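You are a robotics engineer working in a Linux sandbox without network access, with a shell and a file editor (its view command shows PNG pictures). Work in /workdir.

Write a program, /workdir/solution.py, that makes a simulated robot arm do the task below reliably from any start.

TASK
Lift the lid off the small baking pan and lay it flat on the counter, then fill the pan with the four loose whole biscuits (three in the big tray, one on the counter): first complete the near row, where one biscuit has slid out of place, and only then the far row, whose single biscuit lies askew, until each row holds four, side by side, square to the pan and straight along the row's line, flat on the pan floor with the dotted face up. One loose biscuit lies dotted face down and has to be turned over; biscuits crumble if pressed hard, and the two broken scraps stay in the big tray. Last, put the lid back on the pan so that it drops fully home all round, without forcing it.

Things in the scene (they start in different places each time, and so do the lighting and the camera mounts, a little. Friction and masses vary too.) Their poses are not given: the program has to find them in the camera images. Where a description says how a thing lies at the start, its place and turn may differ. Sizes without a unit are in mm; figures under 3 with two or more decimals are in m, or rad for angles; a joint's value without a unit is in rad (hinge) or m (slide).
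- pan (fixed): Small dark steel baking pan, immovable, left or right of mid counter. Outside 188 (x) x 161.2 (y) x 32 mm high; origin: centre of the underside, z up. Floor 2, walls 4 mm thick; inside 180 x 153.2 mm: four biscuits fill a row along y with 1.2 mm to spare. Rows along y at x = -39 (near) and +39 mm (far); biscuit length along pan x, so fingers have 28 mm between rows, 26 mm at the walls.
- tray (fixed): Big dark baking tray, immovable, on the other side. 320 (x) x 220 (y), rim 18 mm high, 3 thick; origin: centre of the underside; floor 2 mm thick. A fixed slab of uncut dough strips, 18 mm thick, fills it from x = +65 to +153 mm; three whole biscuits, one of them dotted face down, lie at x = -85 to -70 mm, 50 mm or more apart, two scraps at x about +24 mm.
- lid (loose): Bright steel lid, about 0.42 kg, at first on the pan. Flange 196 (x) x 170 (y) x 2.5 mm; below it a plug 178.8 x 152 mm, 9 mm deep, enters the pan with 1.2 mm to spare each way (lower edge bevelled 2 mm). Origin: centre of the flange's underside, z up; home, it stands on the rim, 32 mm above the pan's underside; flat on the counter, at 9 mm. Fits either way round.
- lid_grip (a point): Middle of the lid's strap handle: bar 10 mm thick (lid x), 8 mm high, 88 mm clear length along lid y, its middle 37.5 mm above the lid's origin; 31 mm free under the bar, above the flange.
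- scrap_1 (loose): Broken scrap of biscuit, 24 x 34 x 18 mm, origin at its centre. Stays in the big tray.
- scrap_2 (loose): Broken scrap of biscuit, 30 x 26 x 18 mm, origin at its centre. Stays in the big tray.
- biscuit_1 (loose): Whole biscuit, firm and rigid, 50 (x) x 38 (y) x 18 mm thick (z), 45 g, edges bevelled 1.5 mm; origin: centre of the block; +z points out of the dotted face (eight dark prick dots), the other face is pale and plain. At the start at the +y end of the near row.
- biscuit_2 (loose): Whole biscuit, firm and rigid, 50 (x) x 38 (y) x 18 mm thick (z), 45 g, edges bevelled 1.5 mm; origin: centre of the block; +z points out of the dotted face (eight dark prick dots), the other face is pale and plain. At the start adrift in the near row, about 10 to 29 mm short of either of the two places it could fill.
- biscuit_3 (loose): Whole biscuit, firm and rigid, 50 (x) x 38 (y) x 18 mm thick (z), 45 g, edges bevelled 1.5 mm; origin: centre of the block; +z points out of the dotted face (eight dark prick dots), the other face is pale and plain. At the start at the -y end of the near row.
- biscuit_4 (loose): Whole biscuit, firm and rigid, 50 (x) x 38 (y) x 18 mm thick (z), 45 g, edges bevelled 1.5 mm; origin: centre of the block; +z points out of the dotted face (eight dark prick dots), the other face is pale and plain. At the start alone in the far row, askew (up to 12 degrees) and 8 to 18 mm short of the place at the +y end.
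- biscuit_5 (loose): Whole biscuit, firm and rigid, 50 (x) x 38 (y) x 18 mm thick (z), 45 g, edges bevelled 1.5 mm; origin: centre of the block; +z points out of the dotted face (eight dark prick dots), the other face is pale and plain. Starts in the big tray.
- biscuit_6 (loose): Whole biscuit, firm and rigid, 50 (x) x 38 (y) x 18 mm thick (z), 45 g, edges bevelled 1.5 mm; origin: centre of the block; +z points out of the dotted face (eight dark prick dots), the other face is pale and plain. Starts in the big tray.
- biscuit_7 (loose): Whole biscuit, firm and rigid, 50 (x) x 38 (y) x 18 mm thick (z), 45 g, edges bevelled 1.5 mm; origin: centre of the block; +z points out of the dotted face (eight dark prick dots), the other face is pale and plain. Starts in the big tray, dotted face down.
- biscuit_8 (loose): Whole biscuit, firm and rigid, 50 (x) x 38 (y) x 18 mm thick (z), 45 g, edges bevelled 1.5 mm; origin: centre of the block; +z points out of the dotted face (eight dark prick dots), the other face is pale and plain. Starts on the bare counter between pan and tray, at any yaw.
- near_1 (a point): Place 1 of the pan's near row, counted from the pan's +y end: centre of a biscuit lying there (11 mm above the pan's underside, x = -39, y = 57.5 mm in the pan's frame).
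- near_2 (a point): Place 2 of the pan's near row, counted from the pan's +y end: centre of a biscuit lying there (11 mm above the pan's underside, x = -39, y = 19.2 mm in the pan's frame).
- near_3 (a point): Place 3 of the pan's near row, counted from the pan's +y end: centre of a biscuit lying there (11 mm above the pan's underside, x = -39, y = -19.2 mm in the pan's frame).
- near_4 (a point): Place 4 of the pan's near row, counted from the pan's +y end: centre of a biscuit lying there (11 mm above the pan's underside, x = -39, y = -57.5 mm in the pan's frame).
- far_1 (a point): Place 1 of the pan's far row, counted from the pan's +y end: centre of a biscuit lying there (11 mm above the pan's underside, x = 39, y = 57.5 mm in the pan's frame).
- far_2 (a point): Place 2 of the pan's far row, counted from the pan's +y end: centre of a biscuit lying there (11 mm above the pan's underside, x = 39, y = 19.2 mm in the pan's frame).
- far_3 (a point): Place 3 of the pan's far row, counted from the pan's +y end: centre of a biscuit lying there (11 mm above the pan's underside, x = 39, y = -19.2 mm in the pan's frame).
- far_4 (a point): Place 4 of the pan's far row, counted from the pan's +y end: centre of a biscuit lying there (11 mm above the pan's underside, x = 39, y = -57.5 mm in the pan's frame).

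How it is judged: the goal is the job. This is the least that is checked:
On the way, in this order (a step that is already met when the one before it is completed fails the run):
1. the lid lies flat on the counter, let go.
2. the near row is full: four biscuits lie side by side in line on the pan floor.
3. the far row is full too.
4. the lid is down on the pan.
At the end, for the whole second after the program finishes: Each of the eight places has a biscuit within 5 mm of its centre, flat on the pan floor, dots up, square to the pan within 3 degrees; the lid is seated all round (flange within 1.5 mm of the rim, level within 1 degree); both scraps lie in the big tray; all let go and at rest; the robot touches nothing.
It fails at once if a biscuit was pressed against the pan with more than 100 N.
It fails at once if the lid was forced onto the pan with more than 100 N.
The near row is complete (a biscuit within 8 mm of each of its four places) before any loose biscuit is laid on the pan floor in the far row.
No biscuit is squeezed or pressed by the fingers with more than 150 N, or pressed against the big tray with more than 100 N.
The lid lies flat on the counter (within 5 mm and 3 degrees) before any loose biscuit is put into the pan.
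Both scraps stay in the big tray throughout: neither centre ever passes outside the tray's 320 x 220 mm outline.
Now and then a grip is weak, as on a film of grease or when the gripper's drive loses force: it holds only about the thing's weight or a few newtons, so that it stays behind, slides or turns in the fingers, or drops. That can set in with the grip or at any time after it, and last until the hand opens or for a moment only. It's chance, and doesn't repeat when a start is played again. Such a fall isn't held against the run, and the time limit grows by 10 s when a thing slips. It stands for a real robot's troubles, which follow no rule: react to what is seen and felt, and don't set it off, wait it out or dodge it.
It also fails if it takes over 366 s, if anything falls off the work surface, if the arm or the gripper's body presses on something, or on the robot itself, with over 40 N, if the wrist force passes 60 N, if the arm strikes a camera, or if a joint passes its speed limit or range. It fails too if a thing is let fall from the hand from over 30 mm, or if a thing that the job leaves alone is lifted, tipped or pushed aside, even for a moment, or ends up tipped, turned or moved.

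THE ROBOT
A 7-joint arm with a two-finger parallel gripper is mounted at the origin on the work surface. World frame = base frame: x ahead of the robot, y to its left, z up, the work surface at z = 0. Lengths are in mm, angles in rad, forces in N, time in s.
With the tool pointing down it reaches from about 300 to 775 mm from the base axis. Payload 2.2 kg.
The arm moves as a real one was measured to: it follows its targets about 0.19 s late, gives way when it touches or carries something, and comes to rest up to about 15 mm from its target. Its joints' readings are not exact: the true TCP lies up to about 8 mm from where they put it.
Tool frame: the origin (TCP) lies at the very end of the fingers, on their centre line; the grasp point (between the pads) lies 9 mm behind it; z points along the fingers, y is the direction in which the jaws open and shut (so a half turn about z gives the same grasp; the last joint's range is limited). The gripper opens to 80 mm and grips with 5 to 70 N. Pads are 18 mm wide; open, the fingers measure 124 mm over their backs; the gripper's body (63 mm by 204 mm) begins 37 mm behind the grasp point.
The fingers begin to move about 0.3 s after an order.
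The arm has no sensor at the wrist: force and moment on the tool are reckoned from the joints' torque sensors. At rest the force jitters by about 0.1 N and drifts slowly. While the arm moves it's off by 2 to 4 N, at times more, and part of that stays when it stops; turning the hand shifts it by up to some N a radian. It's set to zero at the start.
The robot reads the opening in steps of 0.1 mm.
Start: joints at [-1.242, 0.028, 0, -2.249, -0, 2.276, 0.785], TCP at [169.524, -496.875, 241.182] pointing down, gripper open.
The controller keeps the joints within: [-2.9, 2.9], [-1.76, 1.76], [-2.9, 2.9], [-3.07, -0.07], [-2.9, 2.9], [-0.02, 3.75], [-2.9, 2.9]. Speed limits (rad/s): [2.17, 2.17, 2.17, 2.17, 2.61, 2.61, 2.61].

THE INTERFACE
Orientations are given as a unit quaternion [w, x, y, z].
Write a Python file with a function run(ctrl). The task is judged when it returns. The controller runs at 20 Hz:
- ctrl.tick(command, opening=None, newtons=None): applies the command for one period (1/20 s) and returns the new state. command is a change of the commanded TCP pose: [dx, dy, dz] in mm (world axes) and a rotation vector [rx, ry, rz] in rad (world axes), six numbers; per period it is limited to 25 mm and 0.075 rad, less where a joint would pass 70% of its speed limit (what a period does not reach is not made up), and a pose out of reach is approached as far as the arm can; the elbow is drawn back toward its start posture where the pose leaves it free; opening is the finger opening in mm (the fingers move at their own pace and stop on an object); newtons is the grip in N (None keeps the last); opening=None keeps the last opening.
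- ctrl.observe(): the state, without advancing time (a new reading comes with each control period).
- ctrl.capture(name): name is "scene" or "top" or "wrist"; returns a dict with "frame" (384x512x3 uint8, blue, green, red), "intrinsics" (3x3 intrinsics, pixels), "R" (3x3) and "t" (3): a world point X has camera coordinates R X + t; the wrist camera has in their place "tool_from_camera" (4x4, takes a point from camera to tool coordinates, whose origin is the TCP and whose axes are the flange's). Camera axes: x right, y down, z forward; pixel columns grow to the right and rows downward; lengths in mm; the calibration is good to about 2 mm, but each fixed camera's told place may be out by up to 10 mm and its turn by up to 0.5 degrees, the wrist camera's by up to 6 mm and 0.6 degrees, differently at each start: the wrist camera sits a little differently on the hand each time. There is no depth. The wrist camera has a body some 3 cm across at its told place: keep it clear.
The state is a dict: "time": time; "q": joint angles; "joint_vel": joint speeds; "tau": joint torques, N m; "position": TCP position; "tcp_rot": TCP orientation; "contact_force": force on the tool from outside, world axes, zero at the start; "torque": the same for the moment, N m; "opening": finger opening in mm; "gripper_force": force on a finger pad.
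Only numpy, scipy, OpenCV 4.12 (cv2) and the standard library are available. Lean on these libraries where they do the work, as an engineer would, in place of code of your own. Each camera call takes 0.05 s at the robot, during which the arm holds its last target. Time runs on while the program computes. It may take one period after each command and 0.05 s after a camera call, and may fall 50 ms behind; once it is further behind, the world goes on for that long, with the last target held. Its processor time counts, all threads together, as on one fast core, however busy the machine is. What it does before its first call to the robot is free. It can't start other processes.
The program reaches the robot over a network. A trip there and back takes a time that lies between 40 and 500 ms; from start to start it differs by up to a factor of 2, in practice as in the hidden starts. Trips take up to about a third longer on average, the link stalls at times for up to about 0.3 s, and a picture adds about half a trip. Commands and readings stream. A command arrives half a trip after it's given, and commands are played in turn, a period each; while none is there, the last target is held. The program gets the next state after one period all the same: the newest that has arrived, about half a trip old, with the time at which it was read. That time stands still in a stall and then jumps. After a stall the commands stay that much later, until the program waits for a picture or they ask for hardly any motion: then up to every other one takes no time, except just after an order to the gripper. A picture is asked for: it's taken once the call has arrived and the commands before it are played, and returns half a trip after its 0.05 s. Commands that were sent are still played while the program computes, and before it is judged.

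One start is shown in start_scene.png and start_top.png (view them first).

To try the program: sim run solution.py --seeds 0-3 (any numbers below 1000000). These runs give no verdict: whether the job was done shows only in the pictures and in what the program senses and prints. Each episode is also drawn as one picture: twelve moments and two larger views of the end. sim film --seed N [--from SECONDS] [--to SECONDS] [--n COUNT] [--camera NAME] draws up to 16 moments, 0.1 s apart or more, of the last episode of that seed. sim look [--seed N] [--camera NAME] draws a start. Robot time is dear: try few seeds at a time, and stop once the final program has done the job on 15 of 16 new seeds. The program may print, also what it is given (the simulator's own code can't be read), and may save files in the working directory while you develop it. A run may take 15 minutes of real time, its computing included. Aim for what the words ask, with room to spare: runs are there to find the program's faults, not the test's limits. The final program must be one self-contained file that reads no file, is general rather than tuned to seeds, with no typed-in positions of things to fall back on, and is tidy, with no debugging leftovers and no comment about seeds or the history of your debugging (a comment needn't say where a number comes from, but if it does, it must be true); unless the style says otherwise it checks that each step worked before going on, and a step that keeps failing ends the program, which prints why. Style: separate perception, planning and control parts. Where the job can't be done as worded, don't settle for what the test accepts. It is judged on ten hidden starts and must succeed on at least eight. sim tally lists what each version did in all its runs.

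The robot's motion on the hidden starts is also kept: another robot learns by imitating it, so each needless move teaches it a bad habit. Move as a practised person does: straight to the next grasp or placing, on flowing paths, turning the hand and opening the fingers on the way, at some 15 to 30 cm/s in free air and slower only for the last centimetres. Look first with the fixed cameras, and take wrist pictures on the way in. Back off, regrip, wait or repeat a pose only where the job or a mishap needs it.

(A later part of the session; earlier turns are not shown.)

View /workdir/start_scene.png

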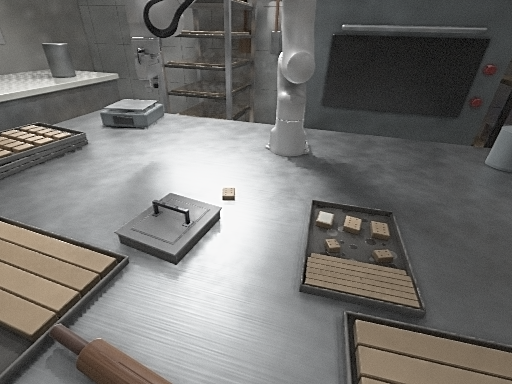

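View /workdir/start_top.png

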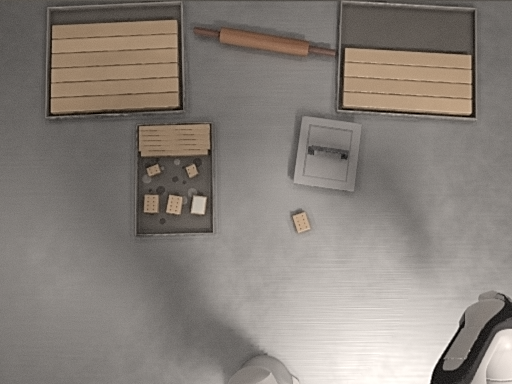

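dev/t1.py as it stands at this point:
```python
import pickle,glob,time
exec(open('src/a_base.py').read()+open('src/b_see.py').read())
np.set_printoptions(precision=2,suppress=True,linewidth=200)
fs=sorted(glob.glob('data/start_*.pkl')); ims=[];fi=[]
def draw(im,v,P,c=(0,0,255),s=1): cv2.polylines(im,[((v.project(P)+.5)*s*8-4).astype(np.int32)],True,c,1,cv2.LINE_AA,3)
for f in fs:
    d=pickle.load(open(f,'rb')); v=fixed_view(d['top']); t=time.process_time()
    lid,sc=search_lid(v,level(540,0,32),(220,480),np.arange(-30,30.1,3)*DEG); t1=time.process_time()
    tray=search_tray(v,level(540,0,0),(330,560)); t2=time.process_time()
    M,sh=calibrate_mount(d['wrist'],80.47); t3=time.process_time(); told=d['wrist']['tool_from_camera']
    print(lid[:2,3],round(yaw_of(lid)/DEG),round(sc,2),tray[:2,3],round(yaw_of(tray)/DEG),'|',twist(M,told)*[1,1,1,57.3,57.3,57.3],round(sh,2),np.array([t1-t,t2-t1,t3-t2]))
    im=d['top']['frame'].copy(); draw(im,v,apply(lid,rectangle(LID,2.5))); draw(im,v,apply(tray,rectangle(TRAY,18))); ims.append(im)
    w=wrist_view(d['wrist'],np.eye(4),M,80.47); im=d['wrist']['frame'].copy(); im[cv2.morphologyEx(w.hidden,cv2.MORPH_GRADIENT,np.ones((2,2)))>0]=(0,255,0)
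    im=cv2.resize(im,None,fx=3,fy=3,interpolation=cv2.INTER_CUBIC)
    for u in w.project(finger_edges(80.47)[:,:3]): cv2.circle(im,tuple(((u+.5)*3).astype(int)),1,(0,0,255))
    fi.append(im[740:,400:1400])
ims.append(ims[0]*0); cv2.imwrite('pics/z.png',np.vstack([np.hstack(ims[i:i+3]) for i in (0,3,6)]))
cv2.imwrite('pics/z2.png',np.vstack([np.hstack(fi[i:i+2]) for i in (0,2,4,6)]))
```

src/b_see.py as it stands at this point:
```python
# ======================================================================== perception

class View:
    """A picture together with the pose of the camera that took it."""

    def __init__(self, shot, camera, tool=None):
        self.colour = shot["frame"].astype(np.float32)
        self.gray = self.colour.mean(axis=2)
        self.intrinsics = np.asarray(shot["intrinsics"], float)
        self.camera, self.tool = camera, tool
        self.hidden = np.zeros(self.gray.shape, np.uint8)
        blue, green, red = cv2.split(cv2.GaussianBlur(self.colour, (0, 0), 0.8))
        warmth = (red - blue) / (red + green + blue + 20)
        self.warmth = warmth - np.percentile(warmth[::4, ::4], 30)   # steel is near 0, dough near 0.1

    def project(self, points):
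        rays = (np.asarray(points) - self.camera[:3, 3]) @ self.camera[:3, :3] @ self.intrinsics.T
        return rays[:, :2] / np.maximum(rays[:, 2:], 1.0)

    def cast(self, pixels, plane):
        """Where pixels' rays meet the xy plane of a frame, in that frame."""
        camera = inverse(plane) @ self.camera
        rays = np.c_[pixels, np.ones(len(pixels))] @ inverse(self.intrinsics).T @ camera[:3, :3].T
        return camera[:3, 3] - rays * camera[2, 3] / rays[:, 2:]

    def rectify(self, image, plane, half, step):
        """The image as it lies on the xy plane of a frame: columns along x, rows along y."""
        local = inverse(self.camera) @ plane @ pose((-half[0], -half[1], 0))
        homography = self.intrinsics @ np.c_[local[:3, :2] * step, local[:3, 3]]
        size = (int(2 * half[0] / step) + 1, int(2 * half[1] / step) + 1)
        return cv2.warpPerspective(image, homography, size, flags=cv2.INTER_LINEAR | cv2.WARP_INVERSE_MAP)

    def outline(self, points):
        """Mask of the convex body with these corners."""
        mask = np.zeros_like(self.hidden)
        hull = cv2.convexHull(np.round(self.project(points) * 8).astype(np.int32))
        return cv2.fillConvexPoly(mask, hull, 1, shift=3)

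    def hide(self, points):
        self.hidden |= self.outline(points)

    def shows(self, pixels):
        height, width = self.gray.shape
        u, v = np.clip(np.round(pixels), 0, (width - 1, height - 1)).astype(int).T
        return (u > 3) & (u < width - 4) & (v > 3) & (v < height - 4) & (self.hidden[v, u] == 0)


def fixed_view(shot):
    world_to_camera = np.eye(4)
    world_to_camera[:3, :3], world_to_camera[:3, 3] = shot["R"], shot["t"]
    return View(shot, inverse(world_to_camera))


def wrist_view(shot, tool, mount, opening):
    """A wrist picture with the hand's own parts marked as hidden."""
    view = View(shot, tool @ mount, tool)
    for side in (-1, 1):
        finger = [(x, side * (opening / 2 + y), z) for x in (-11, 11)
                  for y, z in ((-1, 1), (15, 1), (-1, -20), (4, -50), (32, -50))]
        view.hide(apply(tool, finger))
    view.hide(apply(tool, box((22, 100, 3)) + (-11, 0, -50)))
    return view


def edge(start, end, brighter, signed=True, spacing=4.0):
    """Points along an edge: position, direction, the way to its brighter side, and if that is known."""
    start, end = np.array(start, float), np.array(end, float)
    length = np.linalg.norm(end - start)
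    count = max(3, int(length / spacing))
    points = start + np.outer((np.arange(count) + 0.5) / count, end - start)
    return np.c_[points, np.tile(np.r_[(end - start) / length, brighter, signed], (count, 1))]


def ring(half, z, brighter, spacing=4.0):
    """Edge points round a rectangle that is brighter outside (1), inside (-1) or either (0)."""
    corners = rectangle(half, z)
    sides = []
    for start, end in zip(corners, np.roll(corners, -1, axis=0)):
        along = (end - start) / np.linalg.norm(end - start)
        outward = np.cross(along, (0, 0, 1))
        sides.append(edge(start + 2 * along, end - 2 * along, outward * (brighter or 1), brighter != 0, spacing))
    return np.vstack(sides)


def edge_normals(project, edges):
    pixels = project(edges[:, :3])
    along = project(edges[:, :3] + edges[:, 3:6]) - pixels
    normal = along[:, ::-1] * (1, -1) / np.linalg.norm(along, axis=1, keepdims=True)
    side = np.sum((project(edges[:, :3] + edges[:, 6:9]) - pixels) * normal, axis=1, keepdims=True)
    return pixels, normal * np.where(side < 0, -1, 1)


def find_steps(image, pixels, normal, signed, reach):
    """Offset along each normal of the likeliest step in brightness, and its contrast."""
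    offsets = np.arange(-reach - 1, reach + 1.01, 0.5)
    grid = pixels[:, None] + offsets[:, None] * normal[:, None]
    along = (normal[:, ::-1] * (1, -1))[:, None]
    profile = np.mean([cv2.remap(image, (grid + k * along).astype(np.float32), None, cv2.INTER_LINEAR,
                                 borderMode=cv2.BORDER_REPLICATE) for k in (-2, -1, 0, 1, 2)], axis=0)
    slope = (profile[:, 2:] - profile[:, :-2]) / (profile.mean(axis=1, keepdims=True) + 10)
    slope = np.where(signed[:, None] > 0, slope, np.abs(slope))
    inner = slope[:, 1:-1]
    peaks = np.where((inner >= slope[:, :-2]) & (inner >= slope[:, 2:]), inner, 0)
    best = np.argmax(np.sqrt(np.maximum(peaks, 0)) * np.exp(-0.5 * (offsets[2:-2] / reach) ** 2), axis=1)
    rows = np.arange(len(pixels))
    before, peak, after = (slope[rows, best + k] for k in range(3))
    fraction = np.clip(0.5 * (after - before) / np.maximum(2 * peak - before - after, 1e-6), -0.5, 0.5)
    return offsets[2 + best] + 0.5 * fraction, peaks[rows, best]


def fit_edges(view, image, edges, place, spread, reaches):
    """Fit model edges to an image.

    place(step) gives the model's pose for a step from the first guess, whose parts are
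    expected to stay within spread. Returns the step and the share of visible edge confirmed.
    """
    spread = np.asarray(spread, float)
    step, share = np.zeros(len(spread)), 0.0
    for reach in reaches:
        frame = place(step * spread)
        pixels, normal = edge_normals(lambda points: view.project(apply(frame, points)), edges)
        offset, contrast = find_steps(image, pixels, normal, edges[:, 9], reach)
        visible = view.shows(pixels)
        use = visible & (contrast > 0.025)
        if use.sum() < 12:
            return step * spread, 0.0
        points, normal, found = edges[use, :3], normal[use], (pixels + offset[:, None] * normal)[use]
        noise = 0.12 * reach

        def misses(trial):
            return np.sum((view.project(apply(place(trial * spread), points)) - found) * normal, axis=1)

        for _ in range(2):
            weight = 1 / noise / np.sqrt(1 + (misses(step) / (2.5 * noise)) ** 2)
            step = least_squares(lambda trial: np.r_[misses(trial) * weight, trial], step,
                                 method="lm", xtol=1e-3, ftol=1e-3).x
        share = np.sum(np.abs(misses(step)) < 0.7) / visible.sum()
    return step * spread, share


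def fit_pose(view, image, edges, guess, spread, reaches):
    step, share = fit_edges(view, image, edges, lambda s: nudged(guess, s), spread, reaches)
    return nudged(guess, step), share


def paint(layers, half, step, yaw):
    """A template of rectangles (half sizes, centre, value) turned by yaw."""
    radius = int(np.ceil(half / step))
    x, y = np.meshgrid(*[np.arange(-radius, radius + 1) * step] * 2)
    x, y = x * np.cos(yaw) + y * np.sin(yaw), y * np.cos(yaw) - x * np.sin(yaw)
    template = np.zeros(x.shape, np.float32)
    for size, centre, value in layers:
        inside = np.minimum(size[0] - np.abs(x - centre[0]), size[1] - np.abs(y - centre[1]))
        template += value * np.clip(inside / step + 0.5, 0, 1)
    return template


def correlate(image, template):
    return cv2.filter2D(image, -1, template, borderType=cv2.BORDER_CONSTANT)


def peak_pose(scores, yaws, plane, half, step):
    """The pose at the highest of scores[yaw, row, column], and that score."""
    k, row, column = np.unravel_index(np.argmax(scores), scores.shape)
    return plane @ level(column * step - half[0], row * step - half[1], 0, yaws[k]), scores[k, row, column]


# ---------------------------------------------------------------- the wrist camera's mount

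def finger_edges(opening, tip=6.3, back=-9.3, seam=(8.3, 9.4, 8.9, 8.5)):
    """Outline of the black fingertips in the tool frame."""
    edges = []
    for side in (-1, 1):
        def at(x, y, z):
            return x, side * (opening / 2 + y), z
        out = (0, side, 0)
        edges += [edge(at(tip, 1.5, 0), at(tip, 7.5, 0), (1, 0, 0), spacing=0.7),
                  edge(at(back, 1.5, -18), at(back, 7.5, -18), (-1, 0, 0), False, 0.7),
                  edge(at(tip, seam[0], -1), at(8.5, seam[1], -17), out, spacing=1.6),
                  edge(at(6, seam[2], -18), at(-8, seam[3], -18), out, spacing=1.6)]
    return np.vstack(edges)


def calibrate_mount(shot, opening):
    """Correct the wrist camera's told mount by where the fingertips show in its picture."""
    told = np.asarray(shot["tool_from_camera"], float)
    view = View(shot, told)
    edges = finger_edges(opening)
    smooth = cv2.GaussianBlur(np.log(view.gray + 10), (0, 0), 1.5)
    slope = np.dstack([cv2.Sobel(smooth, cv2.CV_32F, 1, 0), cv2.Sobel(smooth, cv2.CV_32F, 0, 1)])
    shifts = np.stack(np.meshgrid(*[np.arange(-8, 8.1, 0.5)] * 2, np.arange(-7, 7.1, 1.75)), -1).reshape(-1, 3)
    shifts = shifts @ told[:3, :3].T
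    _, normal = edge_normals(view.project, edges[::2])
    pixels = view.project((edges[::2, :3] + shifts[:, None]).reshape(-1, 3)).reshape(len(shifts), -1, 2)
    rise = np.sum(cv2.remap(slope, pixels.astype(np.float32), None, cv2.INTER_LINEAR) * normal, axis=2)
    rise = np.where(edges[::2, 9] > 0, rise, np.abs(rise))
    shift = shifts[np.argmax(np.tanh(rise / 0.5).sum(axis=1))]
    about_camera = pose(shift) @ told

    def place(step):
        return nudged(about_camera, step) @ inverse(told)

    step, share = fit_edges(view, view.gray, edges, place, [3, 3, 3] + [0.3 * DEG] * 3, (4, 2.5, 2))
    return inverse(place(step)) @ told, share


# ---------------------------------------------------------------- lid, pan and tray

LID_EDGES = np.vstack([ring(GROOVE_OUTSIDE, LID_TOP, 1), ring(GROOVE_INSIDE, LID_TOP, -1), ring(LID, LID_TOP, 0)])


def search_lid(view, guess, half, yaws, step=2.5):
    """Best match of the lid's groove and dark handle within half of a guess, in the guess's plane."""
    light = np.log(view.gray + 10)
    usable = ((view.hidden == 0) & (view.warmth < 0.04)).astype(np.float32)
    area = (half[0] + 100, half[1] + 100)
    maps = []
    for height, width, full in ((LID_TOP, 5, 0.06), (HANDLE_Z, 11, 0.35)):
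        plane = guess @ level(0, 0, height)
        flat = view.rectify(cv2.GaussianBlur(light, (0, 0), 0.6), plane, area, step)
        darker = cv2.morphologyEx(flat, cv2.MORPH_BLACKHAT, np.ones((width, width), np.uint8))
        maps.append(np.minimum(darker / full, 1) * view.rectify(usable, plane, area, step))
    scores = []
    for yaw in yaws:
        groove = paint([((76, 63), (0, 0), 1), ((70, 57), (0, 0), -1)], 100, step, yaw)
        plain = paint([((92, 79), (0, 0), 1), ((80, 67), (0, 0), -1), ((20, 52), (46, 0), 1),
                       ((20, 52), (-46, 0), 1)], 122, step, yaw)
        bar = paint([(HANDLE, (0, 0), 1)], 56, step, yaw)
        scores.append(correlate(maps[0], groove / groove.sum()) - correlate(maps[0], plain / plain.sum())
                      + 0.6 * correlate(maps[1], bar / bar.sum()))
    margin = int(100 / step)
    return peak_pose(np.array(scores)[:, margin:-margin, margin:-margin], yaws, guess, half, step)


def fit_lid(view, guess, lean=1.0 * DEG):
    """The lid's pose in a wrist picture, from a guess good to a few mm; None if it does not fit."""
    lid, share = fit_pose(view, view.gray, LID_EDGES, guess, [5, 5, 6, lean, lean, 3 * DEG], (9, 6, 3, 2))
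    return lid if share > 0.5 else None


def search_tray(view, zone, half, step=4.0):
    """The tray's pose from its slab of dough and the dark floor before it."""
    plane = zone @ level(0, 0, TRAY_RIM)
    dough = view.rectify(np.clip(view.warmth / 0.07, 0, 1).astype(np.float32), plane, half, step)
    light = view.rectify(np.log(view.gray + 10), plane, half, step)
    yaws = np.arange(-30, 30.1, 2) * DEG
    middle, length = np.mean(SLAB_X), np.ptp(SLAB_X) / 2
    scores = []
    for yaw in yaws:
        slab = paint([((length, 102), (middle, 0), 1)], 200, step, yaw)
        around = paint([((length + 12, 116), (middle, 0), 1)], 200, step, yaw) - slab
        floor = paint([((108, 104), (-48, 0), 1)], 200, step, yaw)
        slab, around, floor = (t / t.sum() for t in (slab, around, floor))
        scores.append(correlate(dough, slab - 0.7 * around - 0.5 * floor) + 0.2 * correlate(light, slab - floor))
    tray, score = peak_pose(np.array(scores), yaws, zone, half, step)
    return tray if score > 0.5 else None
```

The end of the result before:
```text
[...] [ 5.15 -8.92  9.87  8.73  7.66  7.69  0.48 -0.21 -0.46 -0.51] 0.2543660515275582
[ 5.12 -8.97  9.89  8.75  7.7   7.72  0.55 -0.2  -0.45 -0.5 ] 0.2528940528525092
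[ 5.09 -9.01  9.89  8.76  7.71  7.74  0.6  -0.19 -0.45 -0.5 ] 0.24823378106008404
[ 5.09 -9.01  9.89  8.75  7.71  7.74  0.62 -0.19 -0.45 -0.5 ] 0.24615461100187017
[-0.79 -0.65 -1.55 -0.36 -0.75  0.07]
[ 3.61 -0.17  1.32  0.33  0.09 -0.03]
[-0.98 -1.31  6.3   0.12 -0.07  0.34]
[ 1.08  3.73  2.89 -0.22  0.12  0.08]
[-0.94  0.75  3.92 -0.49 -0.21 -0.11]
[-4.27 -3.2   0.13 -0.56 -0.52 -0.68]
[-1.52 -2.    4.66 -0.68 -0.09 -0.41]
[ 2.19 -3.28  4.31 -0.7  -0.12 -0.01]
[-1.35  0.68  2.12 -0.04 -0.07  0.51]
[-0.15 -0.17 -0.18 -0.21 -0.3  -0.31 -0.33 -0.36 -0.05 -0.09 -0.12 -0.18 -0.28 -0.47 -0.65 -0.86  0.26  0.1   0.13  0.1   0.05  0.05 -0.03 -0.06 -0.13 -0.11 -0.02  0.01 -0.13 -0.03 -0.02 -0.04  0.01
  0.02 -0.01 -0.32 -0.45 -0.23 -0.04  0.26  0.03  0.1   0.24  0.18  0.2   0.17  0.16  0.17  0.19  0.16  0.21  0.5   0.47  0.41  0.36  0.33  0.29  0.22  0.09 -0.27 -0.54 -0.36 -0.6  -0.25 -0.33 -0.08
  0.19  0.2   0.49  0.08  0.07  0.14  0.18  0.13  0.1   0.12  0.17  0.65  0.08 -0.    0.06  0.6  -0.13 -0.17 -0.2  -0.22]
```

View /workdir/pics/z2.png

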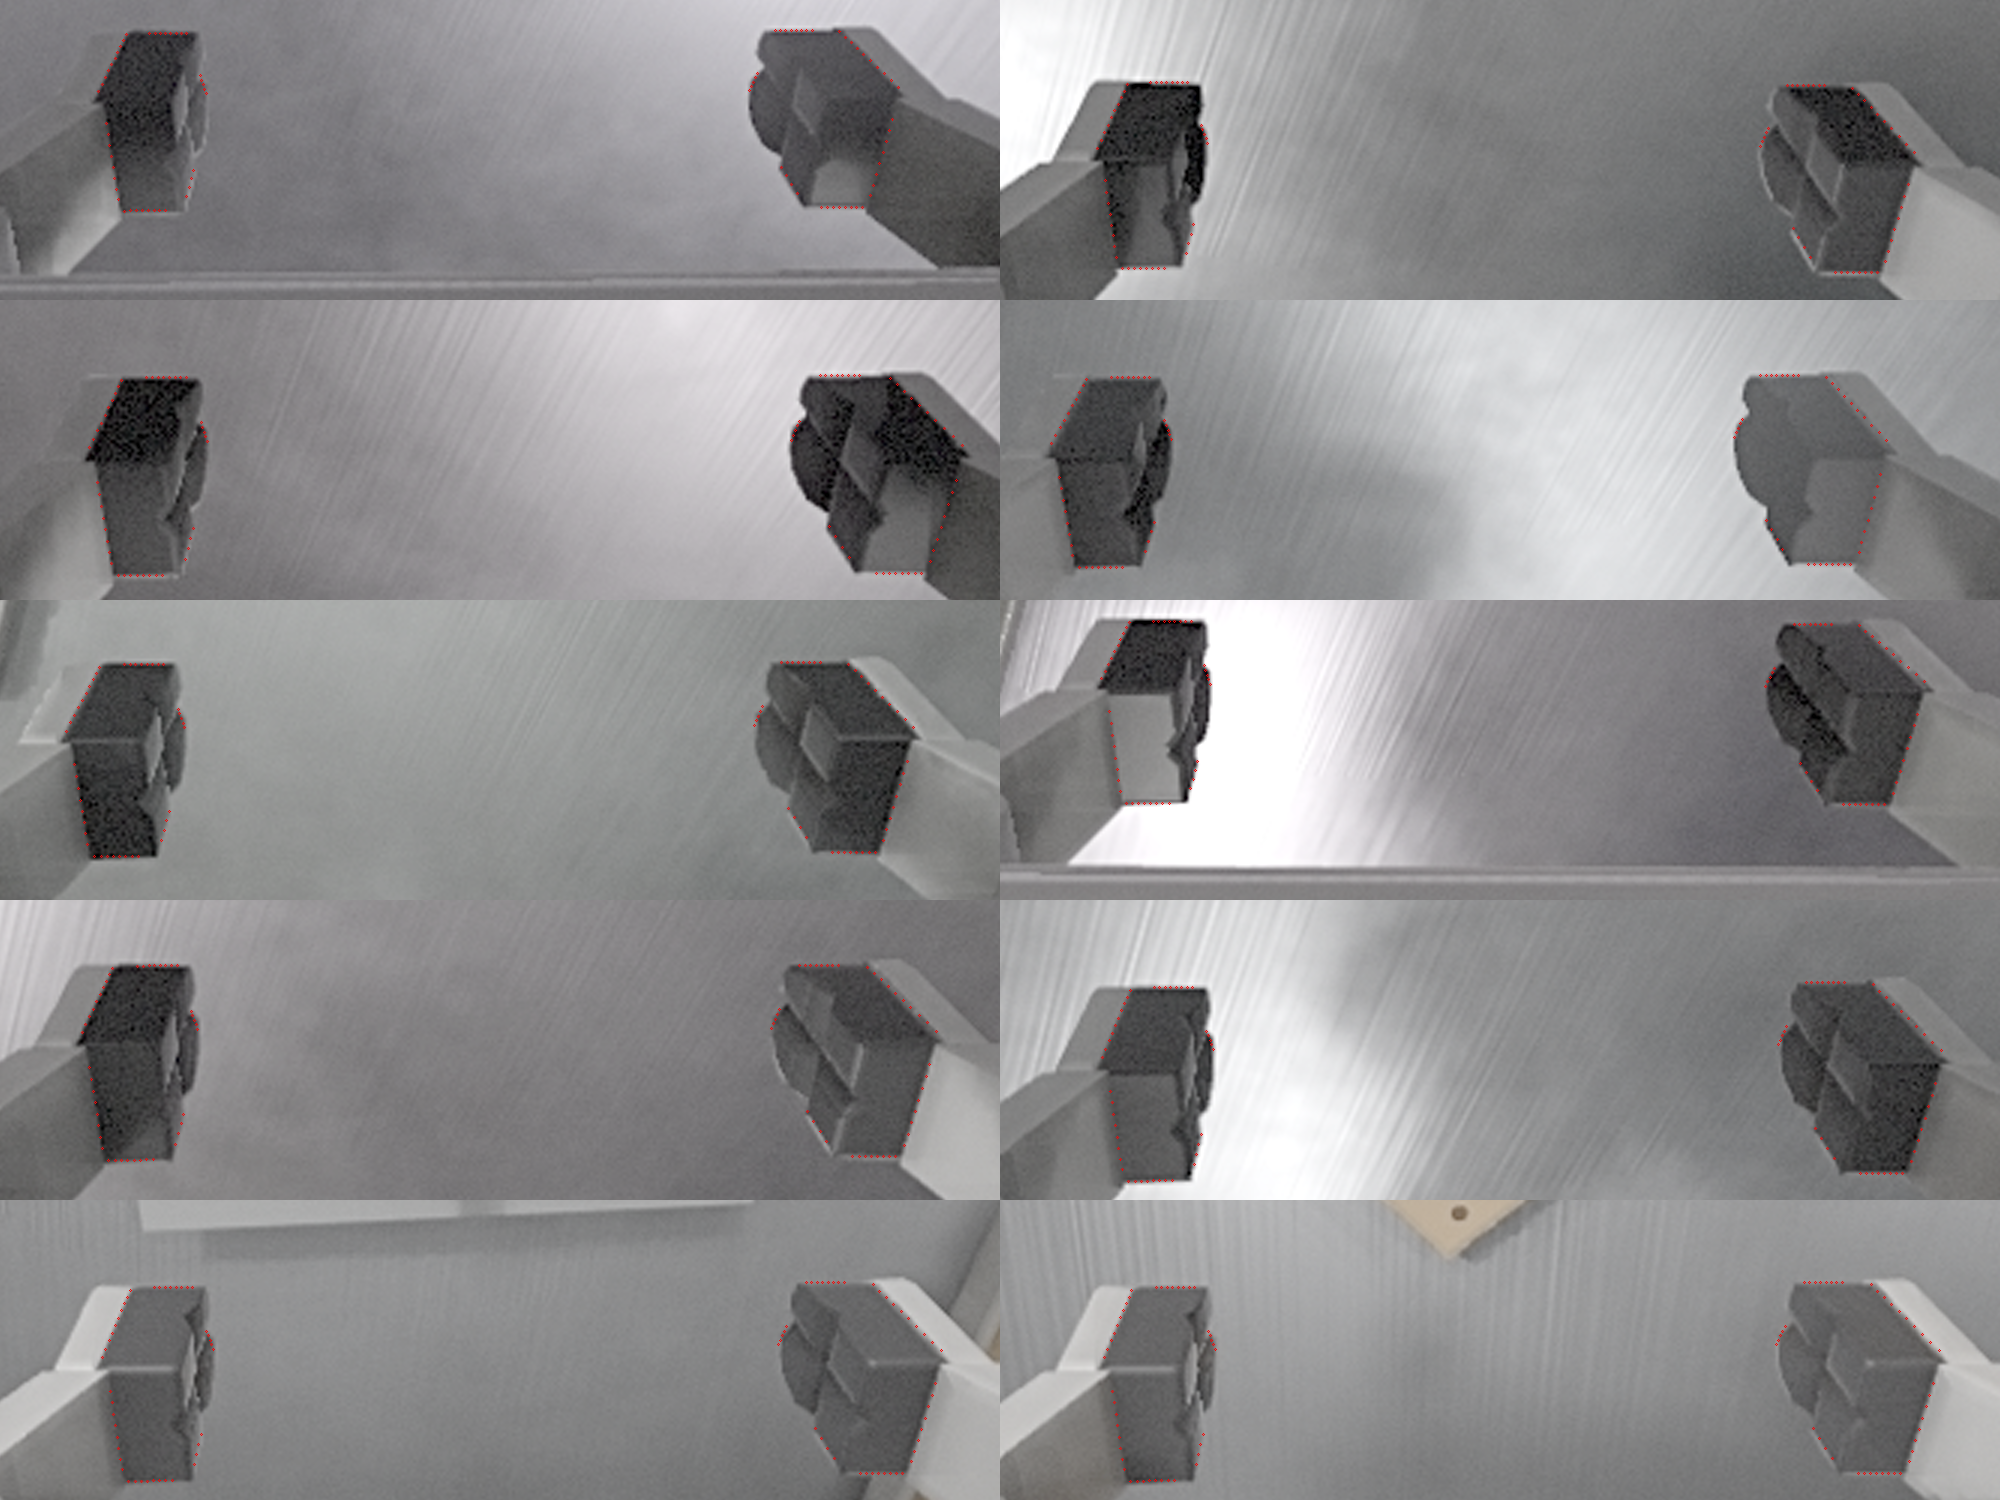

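```bash
cd /workdir; python3 - <<'E'
s=open('src/b_see.py').read()
a=s.index('def finger_edges'); b=s.index('def calibrate_mount')
s=s[:a]+'''FINGERTIP = [   # straight bits of a black fingertip's outline: from, to, brighter side, if that is sure
    ((5.1, 1.5, 0), (5.1, 7.5, 0), (1, 0, 0), True),
    ((-9.0, 1.5, -18), (-9.0, 7.5, -18), (-1, 0, 0), False),
    ((6, 9.9, -1), (8.5, 8.75, -17), (0, 1, 0), True),
    ((6, 7.7, -18), (-8, 7.7, -18), (0, 1, 0), True),
    ((-2, 0.6, 0), (-6, -0.2, 0), (0, -1, 0), True),
    ((-8.5, -0.45, -11), (-8.5, -0.5, -17), (0, -1, 0), True),
]


def finger_edges(opening):
    """Outline of both fingertips in the tool frame."""
    half = np.array([0, opening / 2, 0])
    return np.vstack([edge((start + half) * mirror, (end + half) * mirror, brighter * mirror, sure, 1.0)
                      for mirror in np.array([(1, 1, 1), (1, -1, 1)]) for start, end, brighter, sure in FINGERTIP])


'''+s[b:]
s=s.replace("box((22, 100, 3)) + (-11, 0, -50)","box((22, 100, 3)) + (-8.5, 0, -50)")
s=s[:s.index('def search_tray')]+'''def dough_patches(view, height):
    """Every patch of dough in the picture: its mask and its outline on a level plane."""
    mask = binary_fill_holes((view.warmth > 0.045) & (view.hidden == 0)).astype(np.uint8)
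    contours, _ = cv2.findContours(mask, cv2.RETR_EXTERNAL, cv2.CHAIN_APPROX_NONE)
    return [(contour, view.cast(contour[:, 0], level(0, 0, height))[:, :2].astype(np.float32))
            for contour in contours if len(contour) > 12]


def search_tray(view):
    """The tray's pose from its slab of dough, which lies at the end away from the robot."""
    for _, outline in dough_patches(view, TRAY_RIM):
        centre, size, angle = cv2.minAreaRect(outline)
        if abs(min(size) - np.ptp(SLAB_X)) < 20 and abs(max(size) - 2 * TRAY[1]) < 30:
            yaw = wrap((angle + (90 if size[0] > size[1] else 0)) * DEG)
            return level(*centre, 0, yaw) @ level(-np.mean(SLAB_X), 0, 0)
    return None


# ---------------------------------------------------------------- biscuits

def find_dots(view):
    """Centres of the dark prick dots in a wrist picture, in pixels."""
    smooth = cv2.GaussianBlur(view.colour[..., 1:].mean(axis=2), (0, 0), 0.8) + 5
    depth = 1 - smooth / cv2.morphologyEx(smooth, cv2.MORPH_CLOSE, cv2.getStructuringElement(cv2.MORPH_ELLIPSE, (13, 13)))
    nearby = cv2.dilate(depth, np.ones((9, 9), np.uint8))
    on_dough = cv2.GaussianBlur(view.warmth, (0, 0), 3) > 0.03
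    weight = np.maximum(depth - 0.4 * nearby, 0)
    count, labels, stats, _ = cv2.connectedComponentsWithStats(((weight > 0) & (nearby > 0.1) & on_dough).astype(np.uint8))
    dots = []
    for label in range(1, count):
        left, top, width, height, area = stats[label]
        if 5 <= area <= 130 and area > 0.55 * width * height and max(width, height) < 2.4 * min(width, height):
            window = np.s_[top:top + height, left:left + width]
            moments = cv2.moments(weight[window] * (labels[window] == label))
            dots.append((left + moments["m10"] / moments["m00"], top + moments["m01"] / moments["m00"]))
    return np.reshape(dots, (-1, 2))


def dotted_biscuits(view, dots, plane, lean=2 * DEG):
    """Poses of the biscuits whose dotted faces lie in or near the xy plane of a frame."""
    if len(dots) < 6:
        return []
    flat = view.cast(dots, plane)[:, :2]
    tree = cKDTree(flat)
    points, pattern = flat @ (1, 1j), DOTS[:, :2] @ (1, 1j)
    apart = np.abs(points[:, None] - points)
    first, second = np.nonzero((apart > 17.5) & (apart < 26.5))     # two dots along a line, with one between
    turns = np.tile((points[second] - points[first]) / 22, 2)
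    centres = np.tile(points[first], 2) - turns * np.repeat(pattern[:2], len(first))
    expected = centres[:, None] + turns[:, None] * pattern
    miss, nearest = tree.query(np.dstack([expected.real, expected.imag]))
    matched = miss < 2.2
    whole = (matched.sum(axis=1) >= 6) & matched[:, [0, 4]].any(axis=1) & matched[:, [3, 7]].any(axis=1)
    spread = np.array([5, 5, 15, lean, lean, 5 * DEG])
    biscuits, taken = [], set()
    for k in sorted(np.flatnonzero(whole), key=lambda k: np.minimum(miss[k], 3).sum()):
        own = nearest[k, matched[k]]
        if taken & set(own):
            continue
        guess = plane @ level(centres[k].real, centres[k].imag, -DOTS[0, 2], np.angle(turns[k]))

        def misses(step):
            seen = view.project(apply(nudged(guess, step * spread), DOTS[matched[k]]))
            return np.r_[(seen - dots[own]).ravel() / 0.08, step]

        fit = least_squares(misses, np.zeros(6), loss="soft_l1", f_scale=2.0, xtol=1e-4, ftol=1e-4)
        if np.median(np.abs(fit.fun[:-6])) < 4:
            biscuits.append(nudged(guess, fit.x * spread))
            taken |= set(own)
    return biscuits


'''
open('src/b_see.py','w').write(s)
E
cat > src/d_ctl.py <<'E'
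# ======================================================================== control

PERIOD = 0.05
START_JOINTS = np.array([-1.242, 0.028, 0.0, -2.249, 0.0, 2.276, 0.785])
JOINT_SPEED = np.array([2.17] * 4 + [2.61] * 3)
LINKS = [(0, 333, 0), (0, 0, -90), (0, 316, 90), (82.5, 0, 90), (-82.5, 384, -90), (0, 0, 90), (88, 0, 90)]
LINK_POSES = [pose(rotvec=(alpha * DEG, 0, 0)) @ pose((a, 0, d)) for a, d, alpha in LINKS]
FLANGE_TO_TOOL = level(0, 0, 219.2, -45 * DEG)
SI = np.array([1e-3] * 3 + [1.0] * 3)       # takes a twist to metres and rad


def kinematics(joints):
    """Tool pose, and the Jacobian in metres and rad."""
    frame, frames = np.eye(4), []
    for link, angle in zip(LINK_POSES, joints):
        frame = frame @ link @ level(0, 0, 0, angle)
        frames.append(frame)
    frames, tool = np.array(frames), frame @ FLANGE_TO_TOOL
    axes = frames[:, :3, 2]
    return tool, np.vstack([np.cross(axes, tool[:3, 3] - frames[:, :3, 3]).T * 1e-3, axes.T])


class ArmModel:
    """Where the arm comes to rest for a command: springs pulling against dry friction in each joint.

    The figures were fitted to recorded motions of this arm.
    """
    JOINT_STIFFNESS = np.array([52.3, 29.3, 63.0, 25.7, 35.7, 36.7, 9.2])
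    TOOL_STIFFNESS = np.array([400.0] * 3 + [8.4] * 3)
    FRICTION = np.array([0.54, 0.85, 1.02, 0.71, 0.82, 1.04, 0.25])
    BIAS = np.array([0.14, 0.03, -0.11, -0.08, -0.01, 0.18, 0.04])
    SAG = 2.25
    POSTURE_PULL = 0.034 * np.array([0, 1, 1, 1, 1, 1, 0])

    def __init__(self, joints):
        self.joints, self.commanded = np.array(joints, float), START_JOINTS.copy()
        self.command = kinematics(self.commanded)[0]
        self.pose = self.goal = kinematics(self.joints)[0]

    def step_to(self, goal, load):
        """The change of command that brings the model to the goal; the model takes that step."""
        reached, jacobian = kinematics(self.commanded)
        pseudo = np.linalg.pinv(jacobian)
        drift = (np.eye(7) - pseudo @ jacobian) @ (self.POSTURE_PULL * (START_JOINTS - self.commanded))
        drift += pseudo @ (twist(self.command, reached) * SI)
        stiffness = np.diag(self.JOINT_STIFFNESS) + jacobian.T * self.TOOL_STIFFNESS @ jacobian
        root = np.linalg.cholesky(np.linalg.inv(stiffness)).T
        steady = self.BIAS - (self.SAG + load) * jacobian[2]
        motion = kinematics(self.joints)[1]
        wanted, change = twist(goal, self.pose) * SI, twist(goal, self.goal) * SI
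        for _ in range(5):
            excess = max(1, np.linalg.norm(change[:3]) / 0.022, np.linalg.norm(change[3:]) / 0.068,
                         np.max(np.abs(pseudo @ change + drift) / (0.62 * PERIOD * JOINT_SPEED)))
            sent = change / excess
            commanded = self.commanded + drift + pseudo @ sent
            torque = stiffness @ (commanded - self.joints) + steady
            friction = lsq_linear(root, root @ torque, (-self.FRICTION, self.FRICTION), method="bvls").x
            moved = root.T @ root @ (torque - friction)
            change = sent + 0.8 * (wanted - motion @ moved)
        self.joints, self.commanded, self.goal = self.joints + moved, commanded, goal
        self.command, self.pose = displaced(self.command, sent / SI), kinematics(self.joints)[0]
        return sent / SI


class Dropped(Exception):
    """The fingers have lost what they held."""


class Blocked(Exception):
    """The hand has run into something."""


class Arm:
    """Moves the hand along waypoints (see hand_pose) and works the gripper."""
    LEAD = 0.10             # s by which commands run ahead of the path, against the arm's lag
    FORCE_LIMIT = 30.0

    def __init__(self, ctrl):
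        self.ctrl, self.state = ctrl, ctrl.observe()
        self.model = ArmModel(self.state["q"])
        self.point = waypoint(self.measured())
        self.error = np.zeros(6)        # measured pose less the model's
        self.trail = deque([np.zeros(6)] * 24, 24)
        self.load = 0.0
        self.held_width = None

    def measured(self):
        turn = Rotation.from_quat(self.state["tcp_rot"], scalar_first=True)
        return pose(self.state["position"], turn.as_rotvec())

    def tick(self, point, free, **grip):
        goal = displaced(hand_pose(point), -self.error)
        before = self.model.pose
        self.state = self.ctrl.tick(self.model.step_to(goal, self.load), **grip)
        self.trail.appendleft(twist(self.model.pose, before))
        if free:
            self.learn_error()

    def learn_error(self):
        """Compare the reading, whose age is not known, with the nearest point of the model's recent path."""
        scale = np.array([1, 1, 1, 100, 100, 100])
        steps = np.array(self.trail)
        if np.linalg.norm(steps[:14] * scale, axis=1).max() > 3.0:
            return
        ago = np.arange(4, 16, 0.1)
        behind = np.array([np.interp(ago, np.arange(len(steps)), axis) for axis in np.cumsum(steps, axis=0).T]).T
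        misses = twist(self.measured(), self.model.pose) + behind - self.error
        self.error += 0.15 * misses[np.argmin(np.linalg.norm(misses * scale, axis=1))]

    def follow(self, *legs, touching=False, opening=None, opening_leg=0):
        """Run through legs (waypoint, speed) without a stop, setting the opening when a leg begins."""
        points, leg_of = timed_path(self.point, legs)
        ahead = points + self.LEAD * np.gradient(points, PERIOD, axis=0)
        ahead[-1] = points[-1]
        unloaded = np.array(self.state["contact_force"])
        for k, point in enumerate(ahead):
            self.point = points[k]
            self.tick(point, not touching, opening=opening if leg_of[k] >= opening_leg else None)
            mishap = self.mishap(unloaded)
            if mishap:
                self.brake(points[k] - points[max(k - 1, 0)] if isinstance(mishap, Dropped) else np.zeros(6))
                raise mishap

    def mishap(self, unloaded):
        if self.held_width and self.state["opening"] < self.held_width - 4:
            self.held_width, self.load = None, 0.0
            return Dropped()
        if np.linalg.norm(self.state["contact_force"] - unloaded) > self.FORCE_LIMIT:
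            return Blocked()
        return None

    def brake(self, step):
        for share in (0.8, 0.6, 0.4, 0.2):
            self.point = self.point + share * step
            self.tick(self.point, False)

    def hold(self, seconds, free=True, **grip):
        for _ in range(round(seconds / PERIOD)):
            self.tick(self.point, free, **grip)

    def work_fingers(self, opening, newtons=None):
        """Order an opening and wait until the fingers have reached it or stopped on something."""
        start, recent = self.state["opening"], deque(maxlen=3)
        for _ in range(60):
            self.tick(self.point, False, opening=opening, newtons=newtons)
            now = self.state["opening"]
            if not recent or self.state["time"] > recent[-1][0]:
                recent.append((self.state["time"], now))
            stopped = len(recent) == 3 and abs(now - start) > 1 and abs(now - recent[0][1]) < 0.15
            if stopped or abs(now - opening) < 1.5:
                break
        return self.state["opening"]

    def grip(self, width, newtons):
        """Close on something of this width; False if it is not what the fingers find."""
        found = self.work_fingers(max(width - 10, 0), newtons)
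        self.held_width = found if abs(found - width) < 2.5 else None
        return self.held_width is not None

    def release(self, opening):
        self.held_width, self.load = None, 0.0
        self.work_fingers(opening)

    def picture(self, settle):
        """A wrist picture and the tool pose it was taken from."""
        self.hold(settle, free=False)
        shot = self.ctrl.capture("wrist")
        self.state = self.ctrl.observe()
        self.trail.extend([np.zeros(6)] * len(self.trail))
        self.error = twist(self.measured(), self.model.pose)
        return shot, self.measured()


E
cat > src/c_plan.py <<'E'
# ======================================================================== planning

FAST, CARRY, NEAR, SLOW = 280.0, 230.0, 110.0, 30.0     # mm/s
TURN_SPEED = 1.05                                       # rad/s
TOOL_DOWN = pose(rotvec=(np.pi, 0, 0))


def hand_pose(point):
    """Tool pose for a waypoint: the grasp point's x, y, z, then yaw, tilt (camera up) and roll."""
    return (level(*point[:4]) @ TOOL_DOWN @ pose(rotvec=(0, point[4], 0)) @ pose(rotvec=(point[5], 0, 0))
            @ pose(-GRASP_POINT))


def waypoint(tool):
    yaw, tilt, roll = Rotation.from_matrix((tool @ TOOL_DOWN)[:3, :3]).as_euler("ZYX")
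    return np.r_[apply(tool, GRASP_POINT), wrap(yaw - 70 * DEG, 2 * np.pi) + 70 * DEG, -tilt, roll]


def at_height(point, z):
    return np.r_[point[:2], z, point[3:]]


def timed_path(start, legs):
    """One waypoint per period along the legs, with corners and ends smoothed, and the leg each lies on."""
    corners = np.array([start] + [point for point, _ in legs])
    moves = np.diff(corners, axis=0)
    times = np.maximum(np.linalg.norm(moves[:, :3], axis=1) / [speed for _, speed in legs],
                       np.linalg.norm(moves[:, 3:], axis=1) / TURN_SPEED)
    times = np.r_[0, np.cumsum(times + 1e-6)]
    window = np.hanning(13)[1:-1]
    clock = np.arange(-0.2, times[-1] + 0.3, 0.05)
    points = np.array([np.interp(clock, times, axis) for axis in corners.T]).T
    points = convolve1d(points, window / window.sum(), axis=0, mode="nearest")
    points[-1] = corners[-1]
    return points, np.maximum(np.searchsorted(times, clock) - 1, 0)


E
cat > dev/rec.py <<'E'
import pickle as _pk, time as _tm
class Rec:
    def __init__(s,c): s.c=c; s.log=[]; s.pics=[]; s.arm=None; s.notes=[]
    def observe(s): return s.c.observe()
    def tick(s,cmd,**k):
        st=s.c.tick(cmd,**k); a=s.arm
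        s.log.append(dict(st,cmd=np.array(cmd),grip=k,**(dict(ref=hand_pose(a.point),model=a.model.pose,err=a.error.copy(),qc=a.model.commanded.copy(),qm=a.model.joints.copy(),cpose=a.model.command.copy(),load=a.load) if a else {}))); return st
    def capture(s,n):
        c=s.c.capture(n); s.pics.append(dict(c,name=n,after=s.c.observe(),i=len(s.log))); return c
    def save(s,tag):
        k=int(abs(s.pics[0]['t'][0])*1000); _pk.dump((s.log,s.pics,s.notes),open(f'data/{tag}_{k}.pkl','wb')); print('saved',k)
E
cat > dev/e1.py <<'E'
def run(ctrl):
    np.set_printoptions(precision=2,suppress=True,linewidth=200)
    r=Rec(ctrl)
    try: go(r)
    finally: r.save('e1')
def show(T): return np.r_[T[:3,3],Rotation.from_matrix(T[:3,:3]).as_euler('ZYX',degrees=True)]
def go(r):
    arm=r.arm=Arm(r); top=fixed_view(r.capture('top')); M,sh=calibrate_mount(r.capture('wrist'),arm.state['opening']); print(sh)
    lid,_=search_lid(top,level(540,0,32),(220,480),np.arange(-30,30.1,3)*DEG); tray=search_tray(top); print(show(lid),show(tray))
    def look(s=.2):
        shot,T=arm.picture(s); print('  err',twist(T,hand_pose(arm.point))*[1,1,1,57,57,57],'t',round(arm.state['time'],2)); return wrist_view(shot,T,M,arm.state['opening'])
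    def over(T,z,dx=0,dy=0): return np.r_[apply(T,(dx,dy,z)),wrap(yaw_of(T)+20*DEG)+70*DEG,0,0]
    arm.follow((over(lid,125),FAST),opening=40)
    for s in (0,.3):
        v=look(s); g,sc=search_lid(v,lid,(25,25),np.arange(-4,4.1,2)*DEG); l=fit_lid(v,g); print('lid',sc,show(l))
    lid=l
    arm.follow((over(lid,55),NEAR),(over(lid,HANDLE_Z),50)); print(arm.grip(10,50),arm.state['opening'],arm.state['gripper_force'])
    v=look(); print('lid',show(fit_lid(v,lid))); arm.load=LID_WEIGHT
    sp=over(lid,0,-225); sp[2]=lid[2,3]-23+HANDLE_Z
    arm.follow((over(lid,HANDLE_Z+14),50),(over(lid,HANDLE_Z+35),NEAR),(at_height(sp,sp[2]+55),CARRY),(at_height(sp,sp[2]+10),NEAR))
    v=look(); print('lid',show(fit_lid(v,inverse(np.eye(4))@v.tool@inverse(hand_pose(over(lid,HANDLE_Z)))@lid)))
    arm.follow((at_height(sp,sp[2]-3),SLOW),touching=True); arm.release(40)
    pan=lid@level(0,0,-32)
    arm.follow((at_height(sp,sp[2]+40),NEAR),(over(pan,110),FAST),opening=58,opening_leg=1)
    def pb(v):
        for b in dotted_biscuits(v,find_dots(v),pan@level(0,0,20)): print('   b',show(inverse(pan)@b))
    for z,dx,dy in ((110,0,0),(75,-39,-10),(50,39,20)):
        arm.follow((over(pan,z,dx,dy),NEAR)); pb(look())
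    c=[o.mean(0) for _,o in dough_patches(top,18) if 1200<cv2.contourArea(o)<3500 and distance_outside(tray,TRAY,o.mean(0))>0]; print(c)
    p=np.r_[c[0],70,90*DEG,0,0]
    arm.follow((at_height(arm.point,80),NEAR),(p,FAST),opening=70)
    v=look(); b=dotted_biscuits(v,find_dots(v),level(0,0,18))[0]; print('b',show(b))
    arm.follow((over(b,25),NEAR),(over(b,6),40)); v=look(); print('b',[show(x) for x in dotted_biscuits(v,find_dots(v),b@level(0,0,9))])
    arm.follow((over(b,-6),10),touching=True); arm.hold(.6,False); v=look(); arm.error*=0; print('touch',[show(inverse(v.tool)@x) for x in dotted_biscuits(v,find_dots(v),b@level(0,0,9))],arm.state['contact_force'])
    arm.follow((over(b,4),20),touching=True); print(arm.grip(50,20),arm.state['opening'],arm.state['gripper_force']); arm.load=.44
    arm.follow((over(b,60),NEAR),(over(pan,70,39,-19),CARRY),(over(pan,42,39,-19),NEAR))
    for s in (.2,.3):
        v=look(s); pb(v); print('held',[show(inverse(v.tool)@x) for x in dotted_biscuits(v,find_dots(v),v.tool@TOOL_DOWN@level(0,0,14))])
E
cat > dev/mk.sh <<'E'
cat src/a_base.py src/b_see.py src/c_plan.py src/d_ctl.py dev/rec.py dev/$1.py > dev/_$1.py
E
sh dev/mk.sh e1; sim run dev/_e1.py --seeds 0-2
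```

```text
seed 0: stopped at 0.81 s: the program stopped with an error, or used up its computing time (0.81 s)
  peaks (forces smoothed over 0.04 s; joint_speed as a share of its limit): {'wrist_N': 0.05, 'joint_speed': 0.0}
  printed:
    Traceback (most recent call last):
      File "/workdir/dev/_e1.py", line 647, in run
        try: go(r)
             ~~^^^
      File "/workdir/dev/_e1.py", line 652, in go
        lid,_=search_lid(top,level(540,0,32),(220,480),np.arange(-30,30.1,3)*DEG); tray=search_tray(top); print(show(lid),show(tray))
                                                                                                                          ~~~~^^^^^^
      File "/workdir/dev/_e1.py", line 649, in show
        def show(T): return np.r_[T[:3,3],Rotation.from_matrix(T[:3,:3]).as_euler('ZYX',degrees=True)]
                                  ~^^^^^^
    TypeError: 'NoneType' object is not subscriptable
    0.7788461538461539
    saved 719
seed 1: stopped at 0.67 s: the program stopped with an error, or used up its computing time (0.67 s)
  peaks (forces smoothed over 0.04 s; joint_speed as a share of its limit): {'wrist_N': 0.05, 'joint_speed': 0.0}
  printed:
    Traceback (most recent call last):
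      File "/workdir/dev/_e1.py", line 647, in run
        try: go(r)
             ~~^^^
      File "/workdir/dev/_e1.py", line 652, in go
        lid,_=search_lid(top,level(540,0,32),(220,480),np.arange(-30,30.1,3)*DEG); tray=search_tray(top); print(show(lid),show(tray))
                                                                                                                          ~~~~^^^^^^
      File "/workdir/dev/_e1.py", line 649, in show
        def show(T): return np.r_[T[:3,3],Rotation.from_matrix(T[:3,:3]).as_euler('ZYX',degrees=True)]
                                  ~^^^^^^
    TypeError: 'NoneType' object is not subscriptable
    0.8653846153846154
    saved 23900
seed 2: stopped at 0.67 s: the program stopped with an error, or used up its computing time (0.67 s)
  peaks (forces smoothed over 0.04 s; joint_speed as a share of its limit): {'wrist_N': 0.05, 'joint_speed': 0.0}
  printed:
    Traceback (most recent call last):
      File "/workdir/dev/_e1.py", line 647, in run
        try: go(r)
             ~~^^^
      File "/workdir/dev/_e1.py", line 652, in go
        lid,_=search_lid(top,level(540,0,32),(220,480),np.arange(-30,30.1,3)*DEG); tray=search_tray(top); print(show(lid),show(tray))
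                                                                                                                          ~~~~^^^^^^
      File "/workdir/dev/_e1.py", line 649, in show
        def show(T): return np.r_[T[:3,3],Rotation.from_matrix(T[:3,:3]).as_euler('ZYX',degrees=True)]
                                  ~^^^^^^
    TypeError: 'NoneType' object is not subscriptable
    0.9134615384615384
    saved 12046
3 run
```

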